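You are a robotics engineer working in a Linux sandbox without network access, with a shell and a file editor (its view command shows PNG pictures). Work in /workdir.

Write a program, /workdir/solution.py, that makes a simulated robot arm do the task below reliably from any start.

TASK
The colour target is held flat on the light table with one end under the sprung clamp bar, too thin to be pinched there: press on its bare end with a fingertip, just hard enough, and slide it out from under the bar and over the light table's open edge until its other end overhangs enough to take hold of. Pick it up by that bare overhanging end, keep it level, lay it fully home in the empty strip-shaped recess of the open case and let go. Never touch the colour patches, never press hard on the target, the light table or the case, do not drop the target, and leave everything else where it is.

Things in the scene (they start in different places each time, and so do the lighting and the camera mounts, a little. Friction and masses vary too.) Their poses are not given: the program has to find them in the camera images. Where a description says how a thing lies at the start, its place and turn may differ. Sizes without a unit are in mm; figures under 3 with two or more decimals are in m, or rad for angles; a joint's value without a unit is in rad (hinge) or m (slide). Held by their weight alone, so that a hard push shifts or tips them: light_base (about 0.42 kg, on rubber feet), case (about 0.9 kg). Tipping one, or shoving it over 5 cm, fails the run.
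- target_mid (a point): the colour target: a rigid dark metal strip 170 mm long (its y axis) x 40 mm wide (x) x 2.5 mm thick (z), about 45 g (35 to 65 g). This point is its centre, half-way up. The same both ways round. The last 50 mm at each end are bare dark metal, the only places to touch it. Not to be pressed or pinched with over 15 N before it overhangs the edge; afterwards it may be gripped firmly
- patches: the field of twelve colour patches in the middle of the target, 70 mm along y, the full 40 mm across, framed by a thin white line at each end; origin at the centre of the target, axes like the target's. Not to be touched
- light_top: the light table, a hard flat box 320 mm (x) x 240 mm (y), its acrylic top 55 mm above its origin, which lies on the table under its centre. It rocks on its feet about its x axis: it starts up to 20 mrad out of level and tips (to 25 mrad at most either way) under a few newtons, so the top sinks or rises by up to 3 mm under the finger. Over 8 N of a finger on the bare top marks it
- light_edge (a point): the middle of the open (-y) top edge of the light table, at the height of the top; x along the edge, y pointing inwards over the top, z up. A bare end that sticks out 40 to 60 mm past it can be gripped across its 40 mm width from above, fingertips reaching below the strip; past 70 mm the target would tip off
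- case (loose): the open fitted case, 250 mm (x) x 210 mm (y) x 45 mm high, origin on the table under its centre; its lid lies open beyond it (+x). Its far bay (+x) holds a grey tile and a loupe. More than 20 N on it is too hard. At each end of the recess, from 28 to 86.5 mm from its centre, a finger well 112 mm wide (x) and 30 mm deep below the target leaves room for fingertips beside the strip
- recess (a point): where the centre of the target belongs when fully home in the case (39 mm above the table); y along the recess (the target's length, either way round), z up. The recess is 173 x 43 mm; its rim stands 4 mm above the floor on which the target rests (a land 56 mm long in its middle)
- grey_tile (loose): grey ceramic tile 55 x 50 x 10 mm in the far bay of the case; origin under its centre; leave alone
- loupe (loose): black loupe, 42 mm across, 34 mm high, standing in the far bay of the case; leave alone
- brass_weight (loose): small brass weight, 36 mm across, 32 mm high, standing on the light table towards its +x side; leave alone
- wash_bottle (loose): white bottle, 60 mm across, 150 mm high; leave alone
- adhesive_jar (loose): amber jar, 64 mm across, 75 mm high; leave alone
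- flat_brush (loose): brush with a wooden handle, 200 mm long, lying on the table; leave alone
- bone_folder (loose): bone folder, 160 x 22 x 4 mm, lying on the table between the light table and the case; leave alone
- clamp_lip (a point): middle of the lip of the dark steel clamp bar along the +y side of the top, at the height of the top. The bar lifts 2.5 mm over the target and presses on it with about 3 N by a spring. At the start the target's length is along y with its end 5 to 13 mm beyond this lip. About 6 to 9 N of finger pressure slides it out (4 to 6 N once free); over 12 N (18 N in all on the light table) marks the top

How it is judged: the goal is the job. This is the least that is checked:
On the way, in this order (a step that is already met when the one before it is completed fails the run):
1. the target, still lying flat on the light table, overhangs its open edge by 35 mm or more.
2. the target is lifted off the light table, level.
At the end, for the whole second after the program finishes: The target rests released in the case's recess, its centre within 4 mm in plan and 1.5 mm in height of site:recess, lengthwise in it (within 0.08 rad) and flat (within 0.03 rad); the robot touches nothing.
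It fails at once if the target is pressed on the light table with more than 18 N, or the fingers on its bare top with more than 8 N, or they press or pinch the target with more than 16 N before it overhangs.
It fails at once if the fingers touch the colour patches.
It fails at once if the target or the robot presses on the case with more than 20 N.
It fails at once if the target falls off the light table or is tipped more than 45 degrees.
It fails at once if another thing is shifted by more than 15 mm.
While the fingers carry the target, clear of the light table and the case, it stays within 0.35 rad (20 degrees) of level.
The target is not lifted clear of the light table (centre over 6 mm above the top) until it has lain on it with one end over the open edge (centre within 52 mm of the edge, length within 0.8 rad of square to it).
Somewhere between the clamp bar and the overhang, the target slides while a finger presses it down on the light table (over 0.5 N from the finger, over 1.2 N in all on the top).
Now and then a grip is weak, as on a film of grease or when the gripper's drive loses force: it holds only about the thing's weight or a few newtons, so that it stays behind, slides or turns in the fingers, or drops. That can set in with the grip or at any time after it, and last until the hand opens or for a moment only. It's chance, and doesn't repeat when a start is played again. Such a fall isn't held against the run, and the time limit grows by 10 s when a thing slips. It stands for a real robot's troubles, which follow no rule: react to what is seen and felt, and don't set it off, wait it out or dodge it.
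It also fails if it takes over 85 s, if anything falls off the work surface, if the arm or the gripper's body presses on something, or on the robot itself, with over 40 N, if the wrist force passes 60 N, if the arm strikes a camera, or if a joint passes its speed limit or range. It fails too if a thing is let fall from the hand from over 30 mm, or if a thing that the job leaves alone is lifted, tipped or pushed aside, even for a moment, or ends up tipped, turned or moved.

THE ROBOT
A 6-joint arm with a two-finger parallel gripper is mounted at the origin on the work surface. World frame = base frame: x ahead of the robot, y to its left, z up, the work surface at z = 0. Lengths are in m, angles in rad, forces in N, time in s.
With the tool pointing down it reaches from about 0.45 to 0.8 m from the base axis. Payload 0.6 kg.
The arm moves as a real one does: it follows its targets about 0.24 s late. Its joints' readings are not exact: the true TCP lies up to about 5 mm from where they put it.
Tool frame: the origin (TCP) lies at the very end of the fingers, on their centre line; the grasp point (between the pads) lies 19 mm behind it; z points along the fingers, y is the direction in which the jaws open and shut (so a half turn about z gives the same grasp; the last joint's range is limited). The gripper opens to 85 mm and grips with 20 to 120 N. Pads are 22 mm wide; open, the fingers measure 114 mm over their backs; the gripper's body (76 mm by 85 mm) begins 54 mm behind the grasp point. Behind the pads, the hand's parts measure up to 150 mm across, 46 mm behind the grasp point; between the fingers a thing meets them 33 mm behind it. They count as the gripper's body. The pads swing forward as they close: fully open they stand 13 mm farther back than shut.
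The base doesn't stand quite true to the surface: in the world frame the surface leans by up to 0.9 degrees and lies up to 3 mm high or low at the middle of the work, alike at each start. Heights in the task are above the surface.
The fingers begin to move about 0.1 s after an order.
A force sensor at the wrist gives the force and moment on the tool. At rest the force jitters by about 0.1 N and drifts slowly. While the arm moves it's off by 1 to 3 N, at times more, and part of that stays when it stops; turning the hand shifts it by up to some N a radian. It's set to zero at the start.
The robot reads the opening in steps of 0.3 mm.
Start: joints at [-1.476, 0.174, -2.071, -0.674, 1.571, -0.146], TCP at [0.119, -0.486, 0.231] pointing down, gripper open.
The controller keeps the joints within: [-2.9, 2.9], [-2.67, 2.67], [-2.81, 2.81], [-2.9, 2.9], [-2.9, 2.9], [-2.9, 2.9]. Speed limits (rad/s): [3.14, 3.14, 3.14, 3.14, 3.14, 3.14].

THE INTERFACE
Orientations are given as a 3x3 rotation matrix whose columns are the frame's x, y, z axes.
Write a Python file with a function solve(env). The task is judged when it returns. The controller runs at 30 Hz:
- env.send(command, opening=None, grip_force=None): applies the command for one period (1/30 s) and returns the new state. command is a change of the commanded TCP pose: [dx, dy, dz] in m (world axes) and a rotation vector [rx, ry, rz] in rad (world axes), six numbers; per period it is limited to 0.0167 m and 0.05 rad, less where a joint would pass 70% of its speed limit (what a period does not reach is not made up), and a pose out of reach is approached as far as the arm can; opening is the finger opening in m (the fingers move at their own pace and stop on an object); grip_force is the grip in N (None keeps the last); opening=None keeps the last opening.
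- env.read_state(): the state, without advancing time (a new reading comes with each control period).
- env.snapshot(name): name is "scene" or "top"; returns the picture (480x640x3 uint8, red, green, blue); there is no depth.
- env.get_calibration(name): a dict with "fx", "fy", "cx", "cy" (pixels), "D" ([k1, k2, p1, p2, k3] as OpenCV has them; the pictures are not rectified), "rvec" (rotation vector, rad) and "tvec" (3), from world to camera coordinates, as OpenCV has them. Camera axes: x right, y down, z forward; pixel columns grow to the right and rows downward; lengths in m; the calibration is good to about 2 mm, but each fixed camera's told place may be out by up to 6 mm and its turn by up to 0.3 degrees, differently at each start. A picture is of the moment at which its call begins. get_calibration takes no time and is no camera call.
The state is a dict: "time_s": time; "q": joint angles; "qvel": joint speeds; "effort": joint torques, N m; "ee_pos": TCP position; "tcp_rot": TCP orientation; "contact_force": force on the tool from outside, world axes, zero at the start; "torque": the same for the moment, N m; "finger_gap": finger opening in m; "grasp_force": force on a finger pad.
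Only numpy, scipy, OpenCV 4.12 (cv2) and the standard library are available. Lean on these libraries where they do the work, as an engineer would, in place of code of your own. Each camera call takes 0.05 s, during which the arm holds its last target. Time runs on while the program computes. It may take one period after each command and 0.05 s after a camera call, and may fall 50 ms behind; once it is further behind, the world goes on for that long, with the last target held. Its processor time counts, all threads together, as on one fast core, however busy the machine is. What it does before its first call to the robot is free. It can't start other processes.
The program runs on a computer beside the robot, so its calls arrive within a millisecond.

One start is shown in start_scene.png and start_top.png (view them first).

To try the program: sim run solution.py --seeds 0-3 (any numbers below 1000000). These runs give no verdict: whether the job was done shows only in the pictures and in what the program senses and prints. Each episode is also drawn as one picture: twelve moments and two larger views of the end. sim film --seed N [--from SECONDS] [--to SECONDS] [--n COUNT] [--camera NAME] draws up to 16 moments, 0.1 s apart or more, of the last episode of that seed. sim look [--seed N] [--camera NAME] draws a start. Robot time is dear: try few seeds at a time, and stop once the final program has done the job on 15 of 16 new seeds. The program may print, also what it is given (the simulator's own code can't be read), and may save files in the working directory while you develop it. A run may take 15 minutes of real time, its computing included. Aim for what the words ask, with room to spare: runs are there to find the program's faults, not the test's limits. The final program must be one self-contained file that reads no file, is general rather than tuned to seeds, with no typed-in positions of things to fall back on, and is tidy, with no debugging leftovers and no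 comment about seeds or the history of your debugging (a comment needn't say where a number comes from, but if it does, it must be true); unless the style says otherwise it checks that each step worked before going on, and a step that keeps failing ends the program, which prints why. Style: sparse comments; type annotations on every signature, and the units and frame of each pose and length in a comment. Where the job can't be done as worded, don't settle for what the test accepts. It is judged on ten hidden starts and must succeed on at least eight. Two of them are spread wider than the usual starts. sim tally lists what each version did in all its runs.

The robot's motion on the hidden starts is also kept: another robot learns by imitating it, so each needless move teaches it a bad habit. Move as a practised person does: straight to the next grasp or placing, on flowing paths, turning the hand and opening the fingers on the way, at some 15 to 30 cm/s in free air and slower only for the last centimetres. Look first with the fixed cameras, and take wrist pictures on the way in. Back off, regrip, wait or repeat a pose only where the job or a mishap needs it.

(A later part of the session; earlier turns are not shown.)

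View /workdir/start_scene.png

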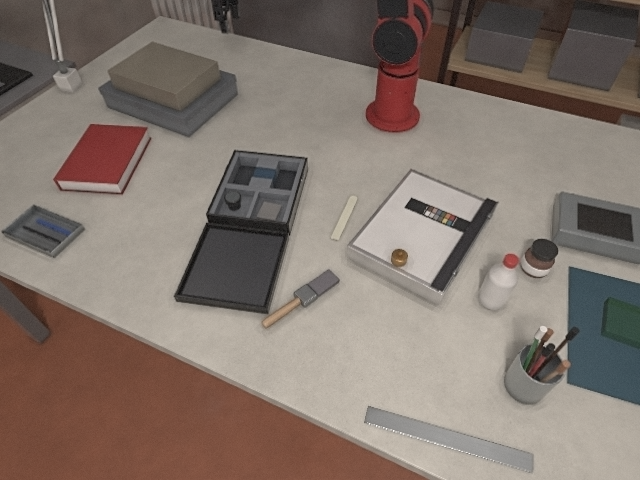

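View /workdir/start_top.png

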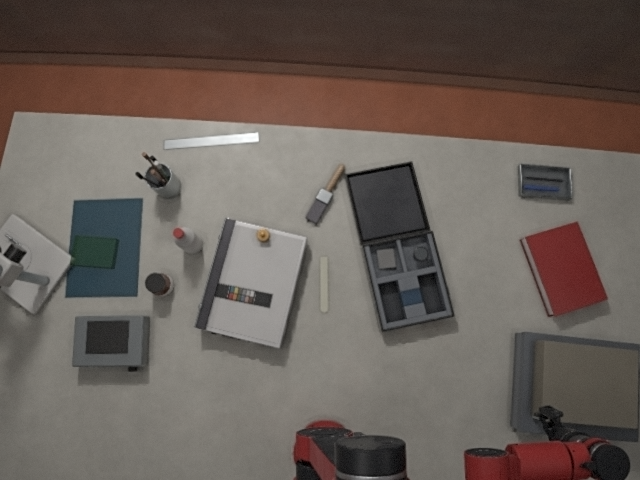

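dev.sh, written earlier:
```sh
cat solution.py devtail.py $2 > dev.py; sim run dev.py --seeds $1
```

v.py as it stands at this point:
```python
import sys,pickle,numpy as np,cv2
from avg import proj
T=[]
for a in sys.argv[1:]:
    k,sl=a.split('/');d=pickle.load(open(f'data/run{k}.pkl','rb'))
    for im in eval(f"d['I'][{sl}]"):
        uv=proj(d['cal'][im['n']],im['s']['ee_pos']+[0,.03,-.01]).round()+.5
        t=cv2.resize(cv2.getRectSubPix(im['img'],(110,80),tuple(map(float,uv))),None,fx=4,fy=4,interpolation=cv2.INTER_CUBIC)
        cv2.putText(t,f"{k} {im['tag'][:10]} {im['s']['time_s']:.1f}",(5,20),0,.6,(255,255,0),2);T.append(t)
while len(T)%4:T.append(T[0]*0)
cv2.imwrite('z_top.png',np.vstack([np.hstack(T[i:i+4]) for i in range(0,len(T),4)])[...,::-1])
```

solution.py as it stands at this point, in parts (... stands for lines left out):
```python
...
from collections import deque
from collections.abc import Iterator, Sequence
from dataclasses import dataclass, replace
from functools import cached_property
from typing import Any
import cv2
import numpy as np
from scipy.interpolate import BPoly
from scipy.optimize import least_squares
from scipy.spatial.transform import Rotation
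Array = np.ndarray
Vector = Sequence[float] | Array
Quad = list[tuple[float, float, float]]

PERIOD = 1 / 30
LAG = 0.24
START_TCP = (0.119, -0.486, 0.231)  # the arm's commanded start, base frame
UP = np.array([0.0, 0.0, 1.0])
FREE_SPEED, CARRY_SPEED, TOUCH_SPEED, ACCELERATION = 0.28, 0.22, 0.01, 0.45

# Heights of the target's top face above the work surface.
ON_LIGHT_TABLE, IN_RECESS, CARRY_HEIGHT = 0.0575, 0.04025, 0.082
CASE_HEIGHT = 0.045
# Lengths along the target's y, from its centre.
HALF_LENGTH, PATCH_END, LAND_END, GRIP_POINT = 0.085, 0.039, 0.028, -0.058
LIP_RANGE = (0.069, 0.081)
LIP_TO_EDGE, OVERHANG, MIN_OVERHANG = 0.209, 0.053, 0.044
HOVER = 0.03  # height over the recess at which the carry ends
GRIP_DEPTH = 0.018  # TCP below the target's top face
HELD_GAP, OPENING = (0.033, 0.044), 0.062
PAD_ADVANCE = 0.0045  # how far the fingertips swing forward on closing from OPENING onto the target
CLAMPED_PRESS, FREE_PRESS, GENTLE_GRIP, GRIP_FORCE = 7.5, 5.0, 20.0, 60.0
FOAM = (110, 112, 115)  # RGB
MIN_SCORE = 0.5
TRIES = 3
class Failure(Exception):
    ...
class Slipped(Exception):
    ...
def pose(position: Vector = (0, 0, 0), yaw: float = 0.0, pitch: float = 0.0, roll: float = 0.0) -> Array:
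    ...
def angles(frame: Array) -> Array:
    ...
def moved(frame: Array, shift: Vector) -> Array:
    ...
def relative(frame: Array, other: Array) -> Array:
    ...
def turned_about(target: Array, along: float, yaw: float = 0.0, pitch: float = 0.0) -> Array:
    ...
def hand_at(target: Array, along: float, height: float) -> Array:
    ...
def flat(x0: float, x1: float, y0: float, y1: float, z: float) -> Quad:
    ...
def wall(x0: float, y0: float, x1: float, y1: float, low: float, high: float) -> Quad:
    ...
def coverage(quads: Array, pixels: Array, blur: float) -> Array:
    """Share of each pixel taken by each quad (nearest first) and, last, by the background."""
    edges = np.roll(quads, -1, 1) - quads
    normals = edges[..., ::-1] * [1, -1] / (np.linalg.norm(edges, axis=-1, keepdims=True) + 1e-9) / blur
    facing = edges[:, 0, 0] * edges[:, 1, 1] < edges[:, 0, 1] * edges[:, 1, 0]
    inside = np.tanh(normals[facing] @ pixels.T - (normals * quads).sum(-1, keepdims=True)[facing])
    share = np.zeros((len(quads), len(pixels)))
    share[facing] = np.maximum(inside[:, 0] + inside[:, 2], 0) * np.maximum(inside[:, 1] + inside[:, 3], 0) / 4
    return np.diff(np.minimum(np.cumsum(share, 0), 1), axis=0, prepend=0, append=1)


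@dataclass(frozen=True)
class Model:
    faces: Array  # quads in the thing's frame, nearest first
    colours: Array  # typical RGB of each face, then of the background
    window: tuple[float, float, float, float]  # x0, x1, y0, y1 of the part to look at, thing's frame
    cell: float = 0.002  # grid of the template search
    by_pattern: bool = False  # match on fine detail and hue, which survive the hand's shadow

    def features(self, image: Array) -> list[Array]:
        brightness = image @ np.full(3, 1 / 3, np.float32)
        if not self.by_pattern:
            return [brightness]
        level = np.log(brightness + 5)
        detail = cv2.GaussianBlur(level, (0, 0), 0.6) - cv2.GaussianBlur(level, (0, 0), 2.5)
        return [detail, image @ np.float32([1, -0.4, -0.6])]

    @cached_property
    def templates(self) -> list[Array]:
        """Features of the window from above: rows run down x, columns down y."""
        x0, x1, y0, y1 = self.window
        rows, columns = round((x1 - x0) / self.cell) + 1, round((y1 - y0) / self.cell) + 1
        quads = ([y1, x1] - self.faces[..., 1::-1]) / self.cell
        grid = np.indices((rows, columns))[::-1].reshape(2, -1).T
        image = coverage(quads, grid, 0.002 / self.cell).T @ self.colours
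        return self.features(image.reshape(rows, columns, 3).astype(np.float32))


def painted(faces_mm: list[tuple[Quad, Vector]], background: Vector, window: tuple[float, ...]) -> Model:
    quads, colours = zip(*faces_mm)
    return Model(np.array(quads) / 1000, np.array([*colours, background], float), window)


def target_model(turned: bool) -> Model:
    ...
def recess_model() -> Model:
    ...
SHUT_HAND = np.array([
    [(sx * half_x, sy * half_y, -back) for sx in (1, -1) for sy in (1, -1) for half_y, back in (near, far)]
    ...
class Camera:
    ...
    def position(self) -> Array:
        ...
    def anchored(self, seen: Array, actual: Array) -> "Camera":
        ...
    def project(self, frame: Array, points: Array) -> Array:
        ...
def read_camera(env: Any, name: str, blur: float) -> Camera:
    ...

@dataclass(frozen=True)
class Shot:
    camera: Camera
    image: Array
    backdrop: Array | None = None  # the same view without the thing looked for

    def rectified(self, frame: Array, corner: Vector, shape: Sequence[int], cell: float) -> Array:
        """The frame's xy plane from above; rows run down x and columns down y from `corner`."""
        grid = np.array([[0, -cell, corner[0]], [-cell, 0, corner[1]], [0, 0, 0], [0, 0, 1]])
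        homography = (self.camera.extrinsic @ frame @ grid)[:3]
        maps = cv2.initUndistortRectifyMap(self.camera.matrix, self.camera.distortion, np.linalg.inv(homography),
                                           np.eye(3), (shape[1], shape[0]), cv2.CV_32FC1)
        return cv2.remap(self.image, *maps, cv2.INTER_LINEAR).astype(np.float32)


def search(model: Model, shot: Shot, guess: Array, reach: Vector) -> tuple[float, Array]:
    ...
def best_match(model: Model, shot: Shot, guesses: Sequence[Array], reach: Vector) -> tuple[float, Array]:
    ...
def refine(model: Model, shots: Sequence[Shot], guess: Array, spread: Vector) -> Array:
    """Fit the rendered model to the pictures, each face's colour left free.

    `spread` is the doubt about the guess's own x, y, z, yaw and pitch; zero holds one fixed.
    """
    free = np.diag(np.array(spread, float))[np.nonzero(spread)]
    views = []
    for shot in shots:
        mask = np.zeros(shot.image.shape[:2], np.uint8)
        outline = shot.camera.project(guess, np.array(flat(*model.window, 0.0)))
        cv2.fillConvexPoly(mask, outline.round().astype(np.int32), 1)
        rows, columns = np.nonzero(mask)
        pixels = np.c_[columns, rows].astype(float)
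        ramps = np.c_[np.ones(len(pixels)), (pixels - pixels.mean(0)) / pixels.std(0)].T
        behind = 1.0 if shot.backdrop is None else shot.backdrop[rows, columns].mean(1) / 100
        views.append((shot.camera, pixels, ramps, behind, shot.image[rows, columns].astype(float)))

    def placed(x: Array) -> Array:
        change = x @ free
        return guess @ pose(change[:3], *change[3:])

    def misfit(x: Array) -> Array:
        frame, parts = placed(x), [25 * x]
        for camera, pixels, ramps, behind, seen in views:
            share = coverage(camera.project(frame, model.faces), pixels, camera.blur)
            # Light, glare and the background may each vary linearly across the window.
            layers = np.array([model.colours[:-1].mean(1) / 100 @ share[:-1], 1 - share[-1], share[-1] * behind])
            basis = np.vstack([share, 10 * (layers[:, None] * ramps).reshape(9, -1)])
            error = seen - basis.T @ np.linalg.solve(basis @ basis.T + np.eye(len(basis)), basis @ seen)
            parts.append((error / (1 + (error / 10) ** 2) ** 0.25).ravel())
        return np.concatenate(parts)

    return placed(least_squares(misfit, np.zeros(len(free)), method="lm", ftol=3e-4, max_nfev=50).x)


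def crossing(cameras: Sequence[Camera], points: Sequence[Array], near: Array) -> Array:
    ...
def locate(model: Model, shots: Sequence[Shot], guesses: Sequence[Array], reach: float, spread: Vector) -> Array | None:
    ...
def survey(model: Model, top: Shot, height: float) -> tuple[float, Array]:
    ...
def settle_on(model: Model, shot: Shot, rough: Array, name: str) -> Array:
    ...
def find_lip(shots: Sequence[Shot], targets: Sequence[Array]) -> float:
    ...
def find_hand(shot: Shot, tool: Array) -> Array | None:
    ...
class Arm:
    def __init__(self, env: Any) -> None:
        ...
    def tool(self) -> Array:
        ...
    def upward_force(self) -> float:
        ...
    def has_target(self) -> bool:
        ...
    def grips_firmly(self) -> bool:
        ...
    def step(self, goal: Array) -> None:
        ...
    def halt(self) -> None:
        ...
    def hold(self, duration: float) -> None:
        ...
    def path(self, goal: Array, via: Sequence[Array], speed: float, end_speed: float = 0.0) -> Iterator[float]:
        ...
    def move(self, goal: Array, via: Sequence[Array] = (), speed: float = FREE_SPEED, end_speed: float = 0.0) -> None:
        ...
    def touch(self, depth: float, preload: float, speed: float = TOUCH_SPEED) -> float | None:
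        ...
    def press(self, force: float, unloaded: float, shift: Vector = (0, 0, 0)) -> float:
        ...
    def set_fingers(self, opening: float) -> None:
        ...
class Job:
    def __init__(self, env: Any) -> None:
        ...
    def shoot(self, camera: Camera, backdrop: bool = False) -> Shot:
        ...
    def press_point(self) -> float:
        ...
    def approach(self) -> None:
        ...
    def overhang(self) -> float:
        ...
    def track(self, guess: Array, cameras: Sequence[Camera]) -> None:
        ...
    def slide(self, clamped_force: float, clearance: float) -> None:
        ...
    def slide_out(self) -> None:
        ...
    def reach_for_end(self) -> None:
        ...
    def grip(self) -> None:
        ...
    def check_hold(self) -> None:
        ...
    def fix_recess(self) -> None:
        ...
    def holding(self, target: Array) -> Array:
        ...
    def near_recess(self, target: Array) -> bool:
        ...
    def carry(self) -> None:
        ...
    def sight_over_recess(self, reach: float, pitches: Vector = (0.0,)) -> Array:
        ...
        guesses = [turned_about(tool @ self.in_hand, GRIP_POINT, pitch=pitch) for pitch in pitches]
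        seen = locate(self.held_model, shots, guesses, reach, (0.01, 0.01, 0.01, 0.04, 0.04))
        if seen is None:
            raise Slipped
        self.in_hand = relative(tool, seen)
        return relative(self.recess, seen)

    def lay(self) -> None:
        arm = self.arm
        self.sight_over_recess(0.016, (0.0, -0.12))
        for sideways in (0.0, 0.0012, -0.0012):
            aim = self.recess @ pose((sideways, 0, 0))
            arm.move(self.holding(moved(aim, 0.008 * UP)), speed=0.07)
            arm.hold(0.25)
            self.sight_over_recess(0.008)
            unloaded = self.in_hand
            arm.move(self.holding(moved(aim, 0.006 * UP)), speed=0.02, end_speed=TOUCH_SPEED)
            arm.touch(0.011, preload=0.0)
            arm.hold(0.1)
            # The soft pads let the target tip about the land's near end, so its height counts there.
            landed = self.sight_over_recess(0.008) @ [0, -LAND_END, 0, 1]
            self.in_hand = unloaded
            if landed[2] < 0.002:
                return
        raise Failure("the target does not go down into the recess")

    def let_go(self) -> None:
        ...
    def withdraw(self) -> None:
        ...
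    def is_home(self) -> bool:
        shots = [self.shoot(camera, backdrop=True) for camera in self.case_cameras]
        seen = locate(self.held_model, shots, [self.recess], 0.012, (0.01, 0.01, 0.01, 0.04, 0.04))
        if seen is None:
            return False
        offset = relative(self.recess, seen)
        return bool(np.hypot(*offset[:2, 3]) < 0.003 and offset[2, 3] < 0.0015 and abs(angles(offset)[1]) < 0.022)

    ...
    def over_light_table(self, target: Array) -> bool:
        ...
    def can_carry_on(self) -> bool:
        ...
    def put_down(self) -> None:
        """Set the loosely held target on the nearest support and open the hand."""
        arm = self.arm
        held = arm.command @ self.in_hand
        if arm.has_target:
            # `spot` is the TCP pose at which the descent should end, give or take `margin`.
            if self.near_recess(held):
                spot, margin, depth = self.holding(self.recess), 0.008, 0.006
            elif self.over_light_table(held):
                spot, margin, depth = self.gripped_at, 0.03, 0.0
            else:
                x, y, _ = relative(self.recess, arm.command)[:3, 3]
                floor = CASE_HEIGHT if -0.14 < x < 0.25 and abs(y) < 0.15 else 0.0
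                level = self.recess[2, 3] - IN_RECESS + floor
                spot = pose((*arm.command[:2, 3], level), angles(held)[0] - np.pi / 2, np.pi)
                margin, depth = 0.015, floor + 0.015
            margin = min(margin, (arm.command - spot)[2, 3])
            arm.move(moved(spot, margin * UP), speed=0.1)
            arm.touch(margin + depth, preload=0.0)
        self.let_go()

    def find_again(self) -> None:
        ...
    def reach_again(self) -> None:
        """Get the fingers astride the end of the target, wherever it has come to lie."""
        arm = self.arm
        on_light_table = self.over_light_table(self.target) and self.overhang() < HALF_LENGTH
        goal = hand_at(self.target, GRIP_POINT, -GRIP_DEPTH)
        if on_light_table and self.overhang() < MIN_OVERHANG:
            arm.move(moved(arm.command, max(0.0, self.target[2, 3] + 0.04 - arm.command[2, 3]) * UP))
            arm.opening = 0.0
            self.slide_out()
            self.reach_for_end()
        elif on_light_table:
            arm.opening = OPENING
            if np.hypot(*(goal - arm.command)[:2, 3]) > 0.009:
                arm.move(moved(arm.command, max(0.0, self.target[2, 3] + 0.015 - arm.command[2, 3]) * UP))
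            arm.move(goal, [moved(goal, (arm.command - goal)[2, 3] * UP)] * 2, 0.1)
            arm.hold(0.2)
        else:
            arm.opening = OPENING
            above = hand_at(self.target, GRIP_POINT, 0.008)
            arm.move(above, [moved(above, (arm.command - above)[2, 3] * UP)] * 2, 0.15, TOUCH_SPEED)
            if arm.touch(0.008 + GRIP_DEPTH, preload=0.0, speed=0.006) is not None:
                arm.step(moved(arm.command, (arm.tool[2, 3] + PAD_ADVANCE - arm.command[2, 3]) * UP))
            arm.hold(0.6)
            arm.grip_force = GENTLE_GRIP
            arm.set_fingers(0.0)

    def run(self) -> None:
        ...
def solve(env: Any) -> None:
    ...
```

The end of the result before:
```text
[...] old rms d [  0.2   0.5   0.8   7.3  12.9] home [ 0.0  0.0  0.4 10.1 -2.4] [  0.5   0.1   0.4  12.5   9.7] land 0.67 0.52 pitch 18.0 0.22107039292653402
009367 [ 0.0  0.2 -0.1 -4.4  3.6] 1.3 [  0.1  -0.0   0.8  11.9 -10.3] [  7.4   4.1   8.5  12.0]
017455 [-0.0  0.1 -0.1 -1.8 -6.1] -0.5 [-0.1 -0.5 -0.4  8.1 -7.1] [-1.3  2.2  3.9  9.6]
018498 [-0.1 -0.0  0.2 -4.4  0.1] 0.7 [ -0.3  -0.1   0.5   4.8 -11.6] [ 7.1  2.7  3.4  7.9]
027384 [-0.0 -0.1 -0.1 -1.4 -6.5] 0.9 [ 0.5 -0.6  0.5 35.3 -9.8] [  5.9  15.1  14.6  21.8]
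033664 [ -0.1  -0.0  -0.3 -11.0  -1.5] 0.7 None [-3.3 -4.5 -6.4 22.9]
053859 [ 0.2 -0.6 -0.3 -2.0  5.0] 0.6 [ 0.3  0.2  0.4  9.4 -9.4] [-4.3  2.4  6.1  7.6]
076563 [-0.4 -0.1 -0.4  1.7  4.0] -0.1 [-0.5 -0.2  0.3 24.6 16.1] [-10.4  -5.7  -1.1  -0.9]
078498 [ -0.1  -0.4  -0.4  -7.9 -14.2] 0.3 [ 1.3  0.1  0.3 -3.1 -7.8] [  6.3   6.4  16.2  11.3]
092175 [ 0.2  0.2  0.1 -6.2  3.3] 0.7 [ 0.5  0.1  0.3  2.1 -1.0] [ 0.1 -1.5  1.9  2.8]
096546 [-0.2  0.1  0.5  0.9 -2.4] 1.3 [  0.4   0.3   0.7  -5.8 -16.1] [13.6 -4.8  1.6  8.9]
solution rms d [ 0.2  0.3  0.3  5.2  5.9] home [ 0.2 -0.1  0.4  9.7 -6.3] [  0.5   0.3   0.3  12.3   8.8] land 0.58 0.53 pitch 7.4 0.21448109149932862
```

```bash
cd /workdir; python3 - <<'E'
s=open('solution.py').read()
a="        return bool(np.hypot(*offset[:2, 3]) < 0.003 and offset[2, 3] < 0.0015 and abs(angles(offset)[1]) < 0.022)"
assert a in s
s=s.replace(a,"""        higher_end = offset[2, 3] + HALF_LENGTH * abs(offset[2, 1])
        return bool(np.hypot(*offset[:2, 3]) < 0.003 and offset[2, 3] < 0.0016 and higher_end < 0.003)""")
open('solution.py','w').write(s)
E
python3 v.py 017455/-8: 033664/-4: 027384/-8:
echo '{"9":["carry",2.3,0.0399,99,0],"10":["carry",1.3,0.0401,0.15,0],"12":["lay",0.4,0.0399,99,1],"13":["carry",0.9,0.05,0.3,0]}' > plan.json
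bash dev.sh 9,10,12,13 hook.py | grep -v 'track slip'
```

View /workdir/z_top.png

```text
seed 9: ran (34.4 s, 0.38 s of it while the program computed)
  peaks (forces smoothed over 0.04 s; joint_speed as a share of its limit): {'wrist_N': 20.67, 'joint_speed': 0.37}
  printed:
    PLAN ['carry', 2.3, 0.0399, 99, 0]
    4.83 approach done
    6.86 touch -0.33 z 85.2 -> 60.7
    10.96 slide_out done
    10.96 fix_recess [595.5 248.   60.1] [106.7  11.1   0.3] lip 70.0 recess [ 547.2 -269.7   42.8] [123.   0.   0.]
    12.43 reach_for_end done
    12.82 grip 0.037504 59.6 [-57.4   0.6 -16.2]
    13.31 check_hold 0.03 [0.81, 0.69, 0.5]
    13.82 check_hold 0.03 [0.85, 0.66, 0.46]
    14.34 check_hold 0.03 [0.83, 0.63, 0.41]
    14.82 check_hold 0.03 [0.8, 0.59, 0.35]
    15.26 carry RAISED Slipped() [0.8, 0.59, 0.35]
    15.72 can_carry_on False [621.2 -30.2  90.9] [116.1  25.5   0.4] []
    17.99 touch -0.21 z 71.0 -> 46.0
    18.32 put_down done
    19.93 find_again None [ 602.2 -117.7   40.8] [ 120.5 -379.7  -30.9] rel [ 73.2 144.1  -2.1] [  -2.5 -379.7  -30.9] [0.44, 0.42, 0.33, 0.77]
    25.30 touch None z 86.1 -> 45.8
    26.23 reach_again done
    26.50 grip 0.037504 63.8 [-55.9   3.1   8. ]
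    27.15 check_hold -0.05 [0.83, 0.71, 0.56]
    27.63 check_hold -0.01 [0.79, 0.66, 0.51]
    28.37 carry done
    28.47 sight_over_recess [ 7.7 14.7 31.6] [-40.7   5.9  -0.8] [0.78, 0.69, 0.81] hand [-53.3   4.   16.9]
    29.10 sight_over_recess [-0.3  0.6  9.1] [ 2.3 -0.1  0.1] [0.8, 0.82] hand [-53.2   4.1  17.1]
    29.80 touch -1.29 z 48.1 -> 42.9
    30.00 sight_over_recess [0.6 0.1 4.3] [-6.6 24.4 -1.9] [0.78, 0.81] hand [-53.8   4.   15.7]
    30.57 sight_over_recess [-0.   0.2  7. ] [-3.5  3.9  1.4] [0.81, 0.82] hand [-53.3   4.1  17. ]
    31.37 touch -1.02 z 47.4 -> 42.6
    31.57 sight_over_recess [ 1.5 -0.3  4. ] [ 0.6 30.2 -2.2] [0.78, 0.79] hand [-53.7   4.3  15.5]
    32.17 sight_over_recess [-1.5  0.8  6.8] [ 0.4 -4.6  1.3] [0.81, 0.82] hand [-53.2   4.2  17.2]
    32.90 touch -1.36 z 47.5 -> 42.8
    33.10 sight_over_recess [-0.9 -0.1  4.2] [ 3.6 28.5 -1.5] [0.78, 0.81] hand [-53.6   4.1  15.8]
    33.10 lay RAISED Failure('the target does not go down into the recess') [0.78, 0.81]
    Stopped: the target does not go down into the recess.
    log 073677
    slide Fz range -1.3 8.5
    lay Fz range -3.3 4.3
seed 10: ran (21.3 s, 0.45 s of it while the program computed)
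  peaks (forces smoothed over 0.04 s; joint_speed as a share of its limit): {'wrist_N': 8.51, 'joint_speed': 0.26}
  printed:
    PLAN ['carry', 1.3, 0.0401, 0.15, 0]
    4.53 approach done
    6.47 touch -0.23 z 86.0 -> 61.0
    10.53 slide_out done
    10.53 fix_recess [571.  151.4  62.2] [-73.9 -10.7   0.1] lip 71.5 recess [ 502.5 -311.    45. ] [150.1   0.    0. ]
    12.00 reach_for_end done
    12.40 grip 0.037504 59.7 [-57.5   0.4 -16.6]
    12.88 check_hold 0.03 [0.85, 0.72, 0.52]
    13.40 check_hold 0.02 [0.85, 0.65, 0.45]
    13.87 carry RAISED Slipped() [0.85, 0.65, 0.45]
    14.43 can_carry_on True [588.6 -40.1  67.3] [  43.1 -399.9    2.3] [0.8, 0.71, 0.58, 0.49]
    15.02 check_hold -0.04 [0.83, 0.77, 0.58]
    15.50 check_hold -0.0 [0.8, 0.73, 0.52]
    16.02 check_hold -0.0 [0.78, 0.71, 0.51]
    16.53 check_hold 0.01 [0.72, 0.64, 0.51]
    16.90 carry done
    17.00 sight_over_recess [ 7.5 14.  32.4] [ -6.1 -29.4  -0.6] [0.74, 0.66, 0.86] hand [-51.2   1.3  16.3]
    17.72 sight_over_recess [-0.5  0.8  9.4] [4.5 1.4 0.3] [0.71, 0.86] hand [-51.5   1.5  16.3]
    18.62 touch 0.21 z 47.0 -> 40.4
    18.82 sight_over_recess [ 0.3 -0.4  2.4] [ 1.4 29.2 -2.4] [0.72, 0.85] hand [-51.8   1.6  15.3]
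    18.82 lay done
    19.95 is_home True [ 0.  -0.1  0.2] [-24.5   1.7   0. ] [0.84, 0.83]
    The target is home.
    log 024831
    slide Fz range -1.2 9.1
    lay Fz range -0.7 5.2
seed 12: ran (19.68 s, 0.63 s of it while the program computed)
  peaks (forces smoothed over 0.04 s; joint_speed as a share of its limit): {'wrist_N': 7.94, 'joint_speed': 0.19}
  printed:
    PLAN ['lay', 0.4, 0.0399, 99, 1]
    4.52 approach done
    6.72 touch 0.41 z 85.6 -> 59.2
    10.12 slide_out done
    10.12 fix_recess [607.7 173.5  60. ] [-78.5  18.2  -0.2] lip 77.5 recess [ 418.1 -214.    42.8] [253.3   0.    0. ]
    11.58 reach_for_end done
    11.98 grip 0.037504 59.8 [-57.5   0.3 -16.5]
    12.47 check_hold 0.01 [0.85, 0.73, 0.55]
    12.98 check_hold 0.02 [0.8, 0.67, 0.51]
    13.50 check_hold 0.02 [0.77, 0.64, 0.46]
    13.98 check_hold 0.02 [0.8, 0.65, 0.49]
    14.62 carry done
    14.72 sight_over_recess [15.8  5.  34.8] [-15.1 -27.3  -1.9] [0.8, 0.71, 0.67] hand [-54.4   2.6  -9.4]
    15.42 sight_over_recess [0.4 0.7 5.9] [ -0.7 -52.1   0.1] [0.78, 0.71] hand [-54.7   2.   -6.1]
    16.62 touch None z 40.7 -> 30.4
    17.20 sight_over_recess [-2.6 -1.5  0.6] [ 3.2 76.2 -0.3] [0.69, 0.69] hand [-53.2   4.5 -10.1]
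    17.20 lay done
    18.33 is_home True [ 0.1 -0.1 -0.2] [-5.3  0.8  0. ] [0.8, 0.82]
    The target is home.
    log 084491
    slide Fz range -1.0 8.1
    lay Fz range -1.9 2.0
seed 13: ran (27.76 s, 0.42 s of it while the program computed)
  peaks (forces smoothed over 0.04 s; joint_speed as a share of its limit): {'wrist_N': 8.58, 'joint_speed': 0.2}
  printed:
    PLAN ['carry', 0.9, 0.05, 0.3, 0]
    4.32 approach done
    6.35 touch 0.48 z 85.1 -> 60.3
    9.82 slide_out done
    9.82 fix_recess [538.5 167.7  63. ] [-16.6  -6.1  -0.6] lip 78.2 recess [ 467.4 -276.    45.8] [-227.7    0.     0. ]
    11.28 reach_for_end done
    11.68 grip 0.037504 59.6 [-57.6   0.5 -16.5]
    12.17 check_hold 0.02 [0.83, 0.69, 0.51]
    12.68 check_hold 0.02 [0.82, 0.64, 0.49]
    12.72 carry RAISED Slipped() [0.82, 0.64, 0.49]
    13.15 can_carry_on False [555.6  82.6  90.1] [-60.7  18.4   2.8] []
    13.62 put_down done
    15.06 find_again None [554.8  33.6   4. ] [14.2 19.7  0. ] rel [ 15.3 321.3 -41.8] [241.9  19.7   0. ] [0.39, 0.43, 0.43, 0.74]
    18.32 touch 0.31 z 26.1 -> 0.2
    19.36 reach_again done
    19.62 grip 0.035453000000000005 59.5 [-57.8   0.3   1.6]
    20.77 check_hold -0.02 [0.84, 0.69, 0.5]
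    21.26 check_hold -0.02 [0.83, 0.68, 0.49]
    21.77 check_hold -0.01 [0.82, 0.67, 0.51]
    22.29 check_hold -0.02 [0.8, 0.68, 0.54]
    22.86 carry done
    22.96 sight_over_recess [ 8.6 14.3 40.4] [ 20.  -44.9  -0.8] [0.8, 0.76, 0.83] hand [-57.5  -3.5   1.5]
    23.76 sight_over_recess [-0.1  0.3  9.3] [ 1.3 -6.8  0.2] [0.79, 0.85] hand [-57.6  -3.5   1.7]
    24.93 touch -0.29 z 54.6 -> 44.7
    25.21 sight_over_recess [ 0.4 -0.1  2. ] [-2.9 67.4 -1.7] [0.76, 0.83] hand [-57.6  -3.6  -2.1]
    25.21 lay done
    26.41 is_home True [-0.1  0.4 -0. ] [ 2.5 -8.5  0. ] [0.82, 0.86]
    The target is home.
    log 058215
    slide Fz range -0.7 9.1
    lay Fz range -1.9 3.0
seed 9 drawn, picture: /workdir/pics/film_41_9.png
seed 10 drawn, picture: /workdir/pics/film_41_10.png
seed 12 drawn, picture: /workdir/pics/film_41_12.png
seed 13 drawn, picture: /workdir/pics/film_41_13.png
4 run
```

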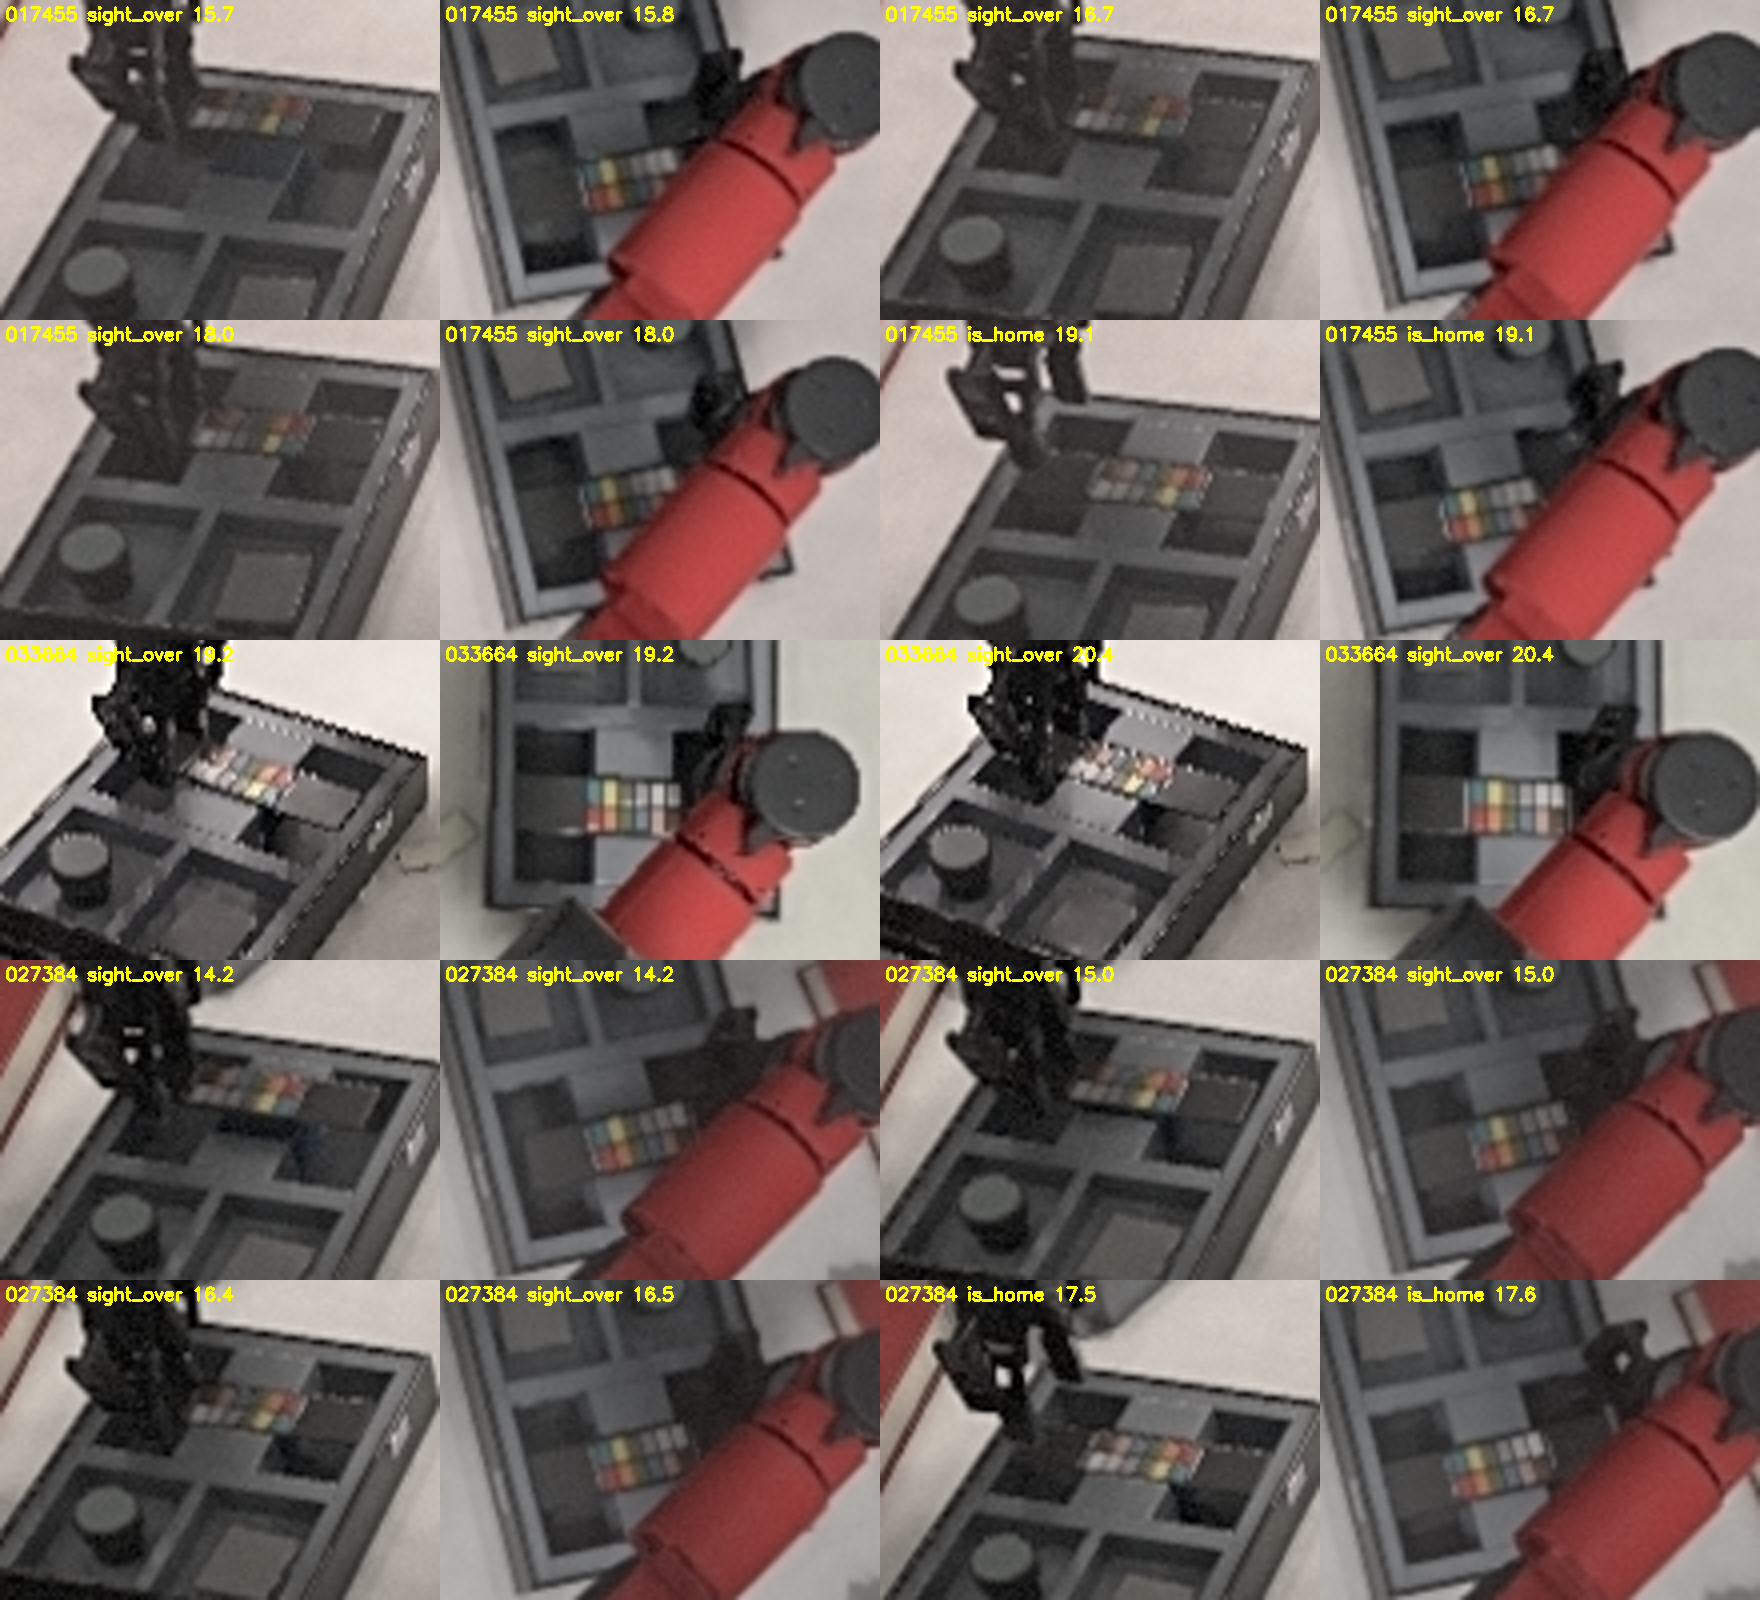

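```bash
cd /workdir; python3 - <<'E'
s=open('solution.py').read()
def rep(a,b):
    global s
    assert s.count(a)==1,(a,s.count(a));s=s.replace(a,b)
rep('''    def rectified(self''','''    @cached_property
    def hidden(self) -> Array:
        """Mask of what the robot's red links cover."""
        red = cv2.inRange(cv2.cvtColor(self.image, cv2.COLOR_BGR2HSV), (114, 110, 30), (126, 255, 255))
        return cv2.dilate(cv2.erode(red, np.ones((7, 7))), np.ones((10, 10)))

    @cached_property
    def cleaned(self) -> Array:
        return cv2.copyTo(np.full_like(self.image, 70), self.hidden, self.image.copy())

    def rectified(self''')
rep("cv2.remap(self.image,","cv2.remap(self.cleaned,")
rep("np.nonzero(mask)","np.nonzero(mask & ~shot.hidden)")
rep("np.ones((10, 10))","np.ones((9, 9))")
rep('''        raise Failure("the target does not go down into the recess")
''','')
rep('''    def lay(self) -> None:
''','''    def lay(self) -> None:
        """Lower the target into the recess, trying a little to either side if it lands on the rim."""
''')
rep("arm.touch(margin + depth, preload=0.0)","arm.touch(margin + depth, preload=0.0, speed=speed)")
rep("spot, margin, depth = self.holding(self.recess), 0.008, 0.006","spot, margin, depth, speed = self.holding(self.recess), 0.008, 0.006, TOUCH_SPEED")
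rep("spot, margin, depth = self.gripped_at, 0.03, 0.0","spot, margin, depth, speed = self.gripped_at, 0.03, 0.0, TOUCH_SPEED")
rep("margin, depth = 0.015, floor + 0.015","margin, depth, speed = 0.012, floor + 0.015, PROBE_SPEED")
rep("speed=0.006","speed=PROBE_SPEED")
rep("FREE_SPEED, CARRY_SPEED, TOUCH_SPEED, ACCELERATION = 0.28, 0.22, 0.01, 0.45","FREE_SPEED, CARRY_SPEED, ACCELERATION = 0.28, 0.22, 0.45\nTOUCH_SPEED, PROBE_SPEED = 0.01, 0.006  # towards a yielding contact and towards a hard one")
open('solution.py','w').write(s)
E
OPENBLAS_NUM_THREADS=1 python3 - <<'E'
import pickle,numpy as np,solution as S,cv2
np.set_printoptions(precision=0,suppress=True,linewidth=220)
d=pickle.load(open('data/run073677.pkl','rb'));print([(l['tag'],round(l['time_s'],2),l['contact_force']) for l in d['L'] if np.linalg.norm(l['contact_force'])>12])
for k in('024831','058215'):
    L=pickle.load(open(f'data/run{k}.pkl','rb'))['L'];P=np.array([l['ee_pos'] for l in L]);t=np.array([l['time_s'] for l in L]);tg=[l['tag'] for l in L]
    i=tg.index('slide');j=tg.index('reach_for_end');g=tg.index('grip');c=i+P[i:j,2][:75].argmin();u=-L[c]['tcp_rot'][:,0]
    print('in',*[np.array([(p-P[c])@u,p[2]-P[c,2]])*1e3 for p in P[i-6:i+50:3]])
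    print('hop',*[np.array([(p-P[j])@u,p[2]-P[j,2]])*1e3 for p in P[j:g+12:2]])
    print('speed',(np.linalg.norm(np.diff(P[::4],axis=0),axis=1)/np.diff(t[::4])*100)[:135])
T=[]
for k in('017455','027384','033664','078498'):
    im=[i for i in pickle.load(open(f'data/run{k}.pkl','rb'))['I'] if i['n']=='top'][-2];T.append(S.Shot(None,im['img']).cleaned[230:400,330:530])
cv2.imwrite('z_top.png',cv2.resize(np.hstack(T),None,fx=2.3,fy=2.3)[...,::-1])
E
OPENBLAS_NUM_THREADS=1 python3 ev.py solution
```

View /workdir/z_top.png

```text
[('reach_again', 26.03, array([-10.,   2.,  14.])), ('reach_again', 26.07, array([-5.,  1., 12.])), ('reach_again', 26.1, array([-5.,  1., 15.])), ('reach_again', 26.13, array([-8.,  1., 18.])), ('reach_again', 26.17, array([-5.,  1., 17.])), ('reach_again', 26.2, array([-4.,  1., 16.])), ('reach_again', 26.23, array([-4.,  0., 15.])), ('grip', 26.27, array([-7.,  1., 17.])), ('grip', 26.3, array([-8.,  1., 20.])), ('grip', 26.33, array([-7.,  1., 19.])), ('grip', 26.37, array([-8.,  1., 19.])), ('grip', 26.4, array([-8.,  1., 19.])), ('grip', 26.43, array([-7.,  1., 19.])), ('grip', 26.47, array([-8.,  1., 19.])), ('grip', 26.5, array([-7.,  1., 19.])), ('carry', 26.53, array([-8.,  1., 19.])), ('carry', 26.57, array([-7.,  1., 19.])), ('carry', 26.6, array([-7.,  1., 19.])), ('carry', 26.63, array([-7.,  1., 18.])), ('carry', 26.67, array([-5., -1., 16.])), ('carry', 26.7, array([-2., -3., 12.]))]
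in [-108.   71.] [-83.  67.] [-51.  61.] [-37.  58.] [-27.  55.] [-18.  48.] [-11.  40.] [-6. 30.] [-4. 21.] [-2. 16.] [-2. 13.] [-1. 12.] [-1. 11.] [-1.  9.] [-1.  8.] [-1.  7.] [-1.  6.] [-1.  5.] [-1.  4.]
hop [0. 0.] [-0. -0.] [-1.  0.] [-1.  0.] [-2.  1.] [-3.  6.] [-6. 12.] [-11.  18.] [-19.  23.] [-27.  28.] [-37.  32.] [-47.  34.] [-58.  35.] [-69.  35.] [-80.  33.] [-89.  30.] [-97.  23.] [-103.   15.] [-106.    7.] [-108.   -1.] [-110.   -7.] [-110.  -11.] [-110.  -14.] [-110.  -15.] [-110.  -16.] [-110.  -16.] [-110.  -16.] [-110.  -17.]
speed [ 0.  4.  8. 13. 19. 24. 27. 28. 28. 28. 28. 28. 28. 28. 28. 28. 28. 28. 28. 28. 28. 28. 28. 28. 28. 28. 28. 28. 28. 25. 17. 11. 11. 11.  9.  4.  2.  1.  1.  1.  1.  1.  1.  1.  1.  0.  0.  0.  0.  0.  0.  2.  2.  2.
  2.  2.  2.  2.  3.  4.  5.  5.  4.  4.  5.  5.  5.  5.  5.  5.  4.  3.  1.  0.  2.  9. 13. 15. 16. 16. 15. 14. 10.  5.  2.  0.  0.  0.  2.  8. 12. 15. 20. 21. 17. 20. 21. 21.  4. 12.  2.  2.  2.  1.  1.  0.  3. 10.
 13. 17. 20. 21. 17. 20. 21. 18. 16. 10.  3.  5.  4.  1.  0.  1.  1.  1.  1.  1.  1.  0.  2.  1.  0.  3.  8.]
in [-108.   70.] [-83.  66.] [-53.  60.] [-40.  58.] [-31.  55.] [-21.  49.] [-13.  41.] [-7. 31.] [-4. 22.] [-2. 16.] [-1. 13.] [-1. 12.] [-1. 10.] [-1.  9.] [-1.  8.] [-0.  7.] [-0.  6.] [-0.  5.] [-0.  4.]
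hop [0. 0.] [-0.  0.] [-0.  0.] [-1.  0.] [-3.  1.] [-4.  5.] [-7. 11.] [-13.  17.] [-20.  22.] [-29.  27.] [-39.  31.] [-49.  33.] [-60.  35.] [-71.  35.] [-82.  33.] [-91.  31.] [-100.   25.] [-106.   17.] [-110.    8.] [-112.    1.] [-114.   -6.] [-114.  -10.] [-115.  -13.] [-115.  -15.] [-115.  -16.] [-115.  -16.] [-115.  -16.] [-115.  -16.]
speed [ 0.  4.  8. 13. 19. 24. 27. 28. 28. 28. 28. 28. 28. 28. 28. 28. 28. 28. 28. 28. 28. 28. 28. 28. 28. 28. 28. 28. 27. 22. 12. 11. 11. 11.  8.  3.  2.  1.  1.  1.  1.  1.  1.  1.  1.  0.  0.  0.  0.  0.  2.  2.  2.  2.
  2.  4.  5.  5.  5.  5.  4.  5.  5.  5.  5.  5.  4.  3.  1.  0.  3.  8. 13. 15. 16. 16. 15. 14. 11.  6.  2.  0.  0.  0.  2.  8. 12. 16. 20. 21. 12.  9.  6.  2.  0.  0.  0.  0.  3.  9. 13. 13. 12. 10.  5.  1.  0.  5.
  9. 13. 14. 15. 15. 13.  8.  3.  1.  1.  1.  1.  1.  1.  1.  1.  1.  1.  1.  1.  1.  0.  0.  2.  1.  0.  0.]
009367 [ 0.0  0.2 -0.1 -6.9  1.4] 1.3 [  0.1  -0.0   0.8  13.4 -11.0] [  7.7   4.4   9.5  14.3]
017455 [ -0.0   0.1  -0.2   3.1 -10.9] -0.0 [-0.1 -0.4 -0.4 10.7 -5.8] [-6.0 -5.0  0.1  7.0]
018498 [ 0.0  0.0  0.3 -8.1  1.9] 0.8 [ -0.3  -0.1   0.5   4.8 -11.6] [ 6.9  2.3  3.4  7.8]
Traceback (most recent call last):
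  File "/workdir/ev.py", line 19, in <module>
    t=time.time();r=j.sight_over_recess(.02);tt.append(time.time()-t);out.append(r);hs.append(j.in_hand)
                    ~~~~~~~~~~~~~~~~~~~^^^^^
  File "/workdir/solution.py", line 659, in sight_over_recess
    raise Slipped
solution.Slipped
```

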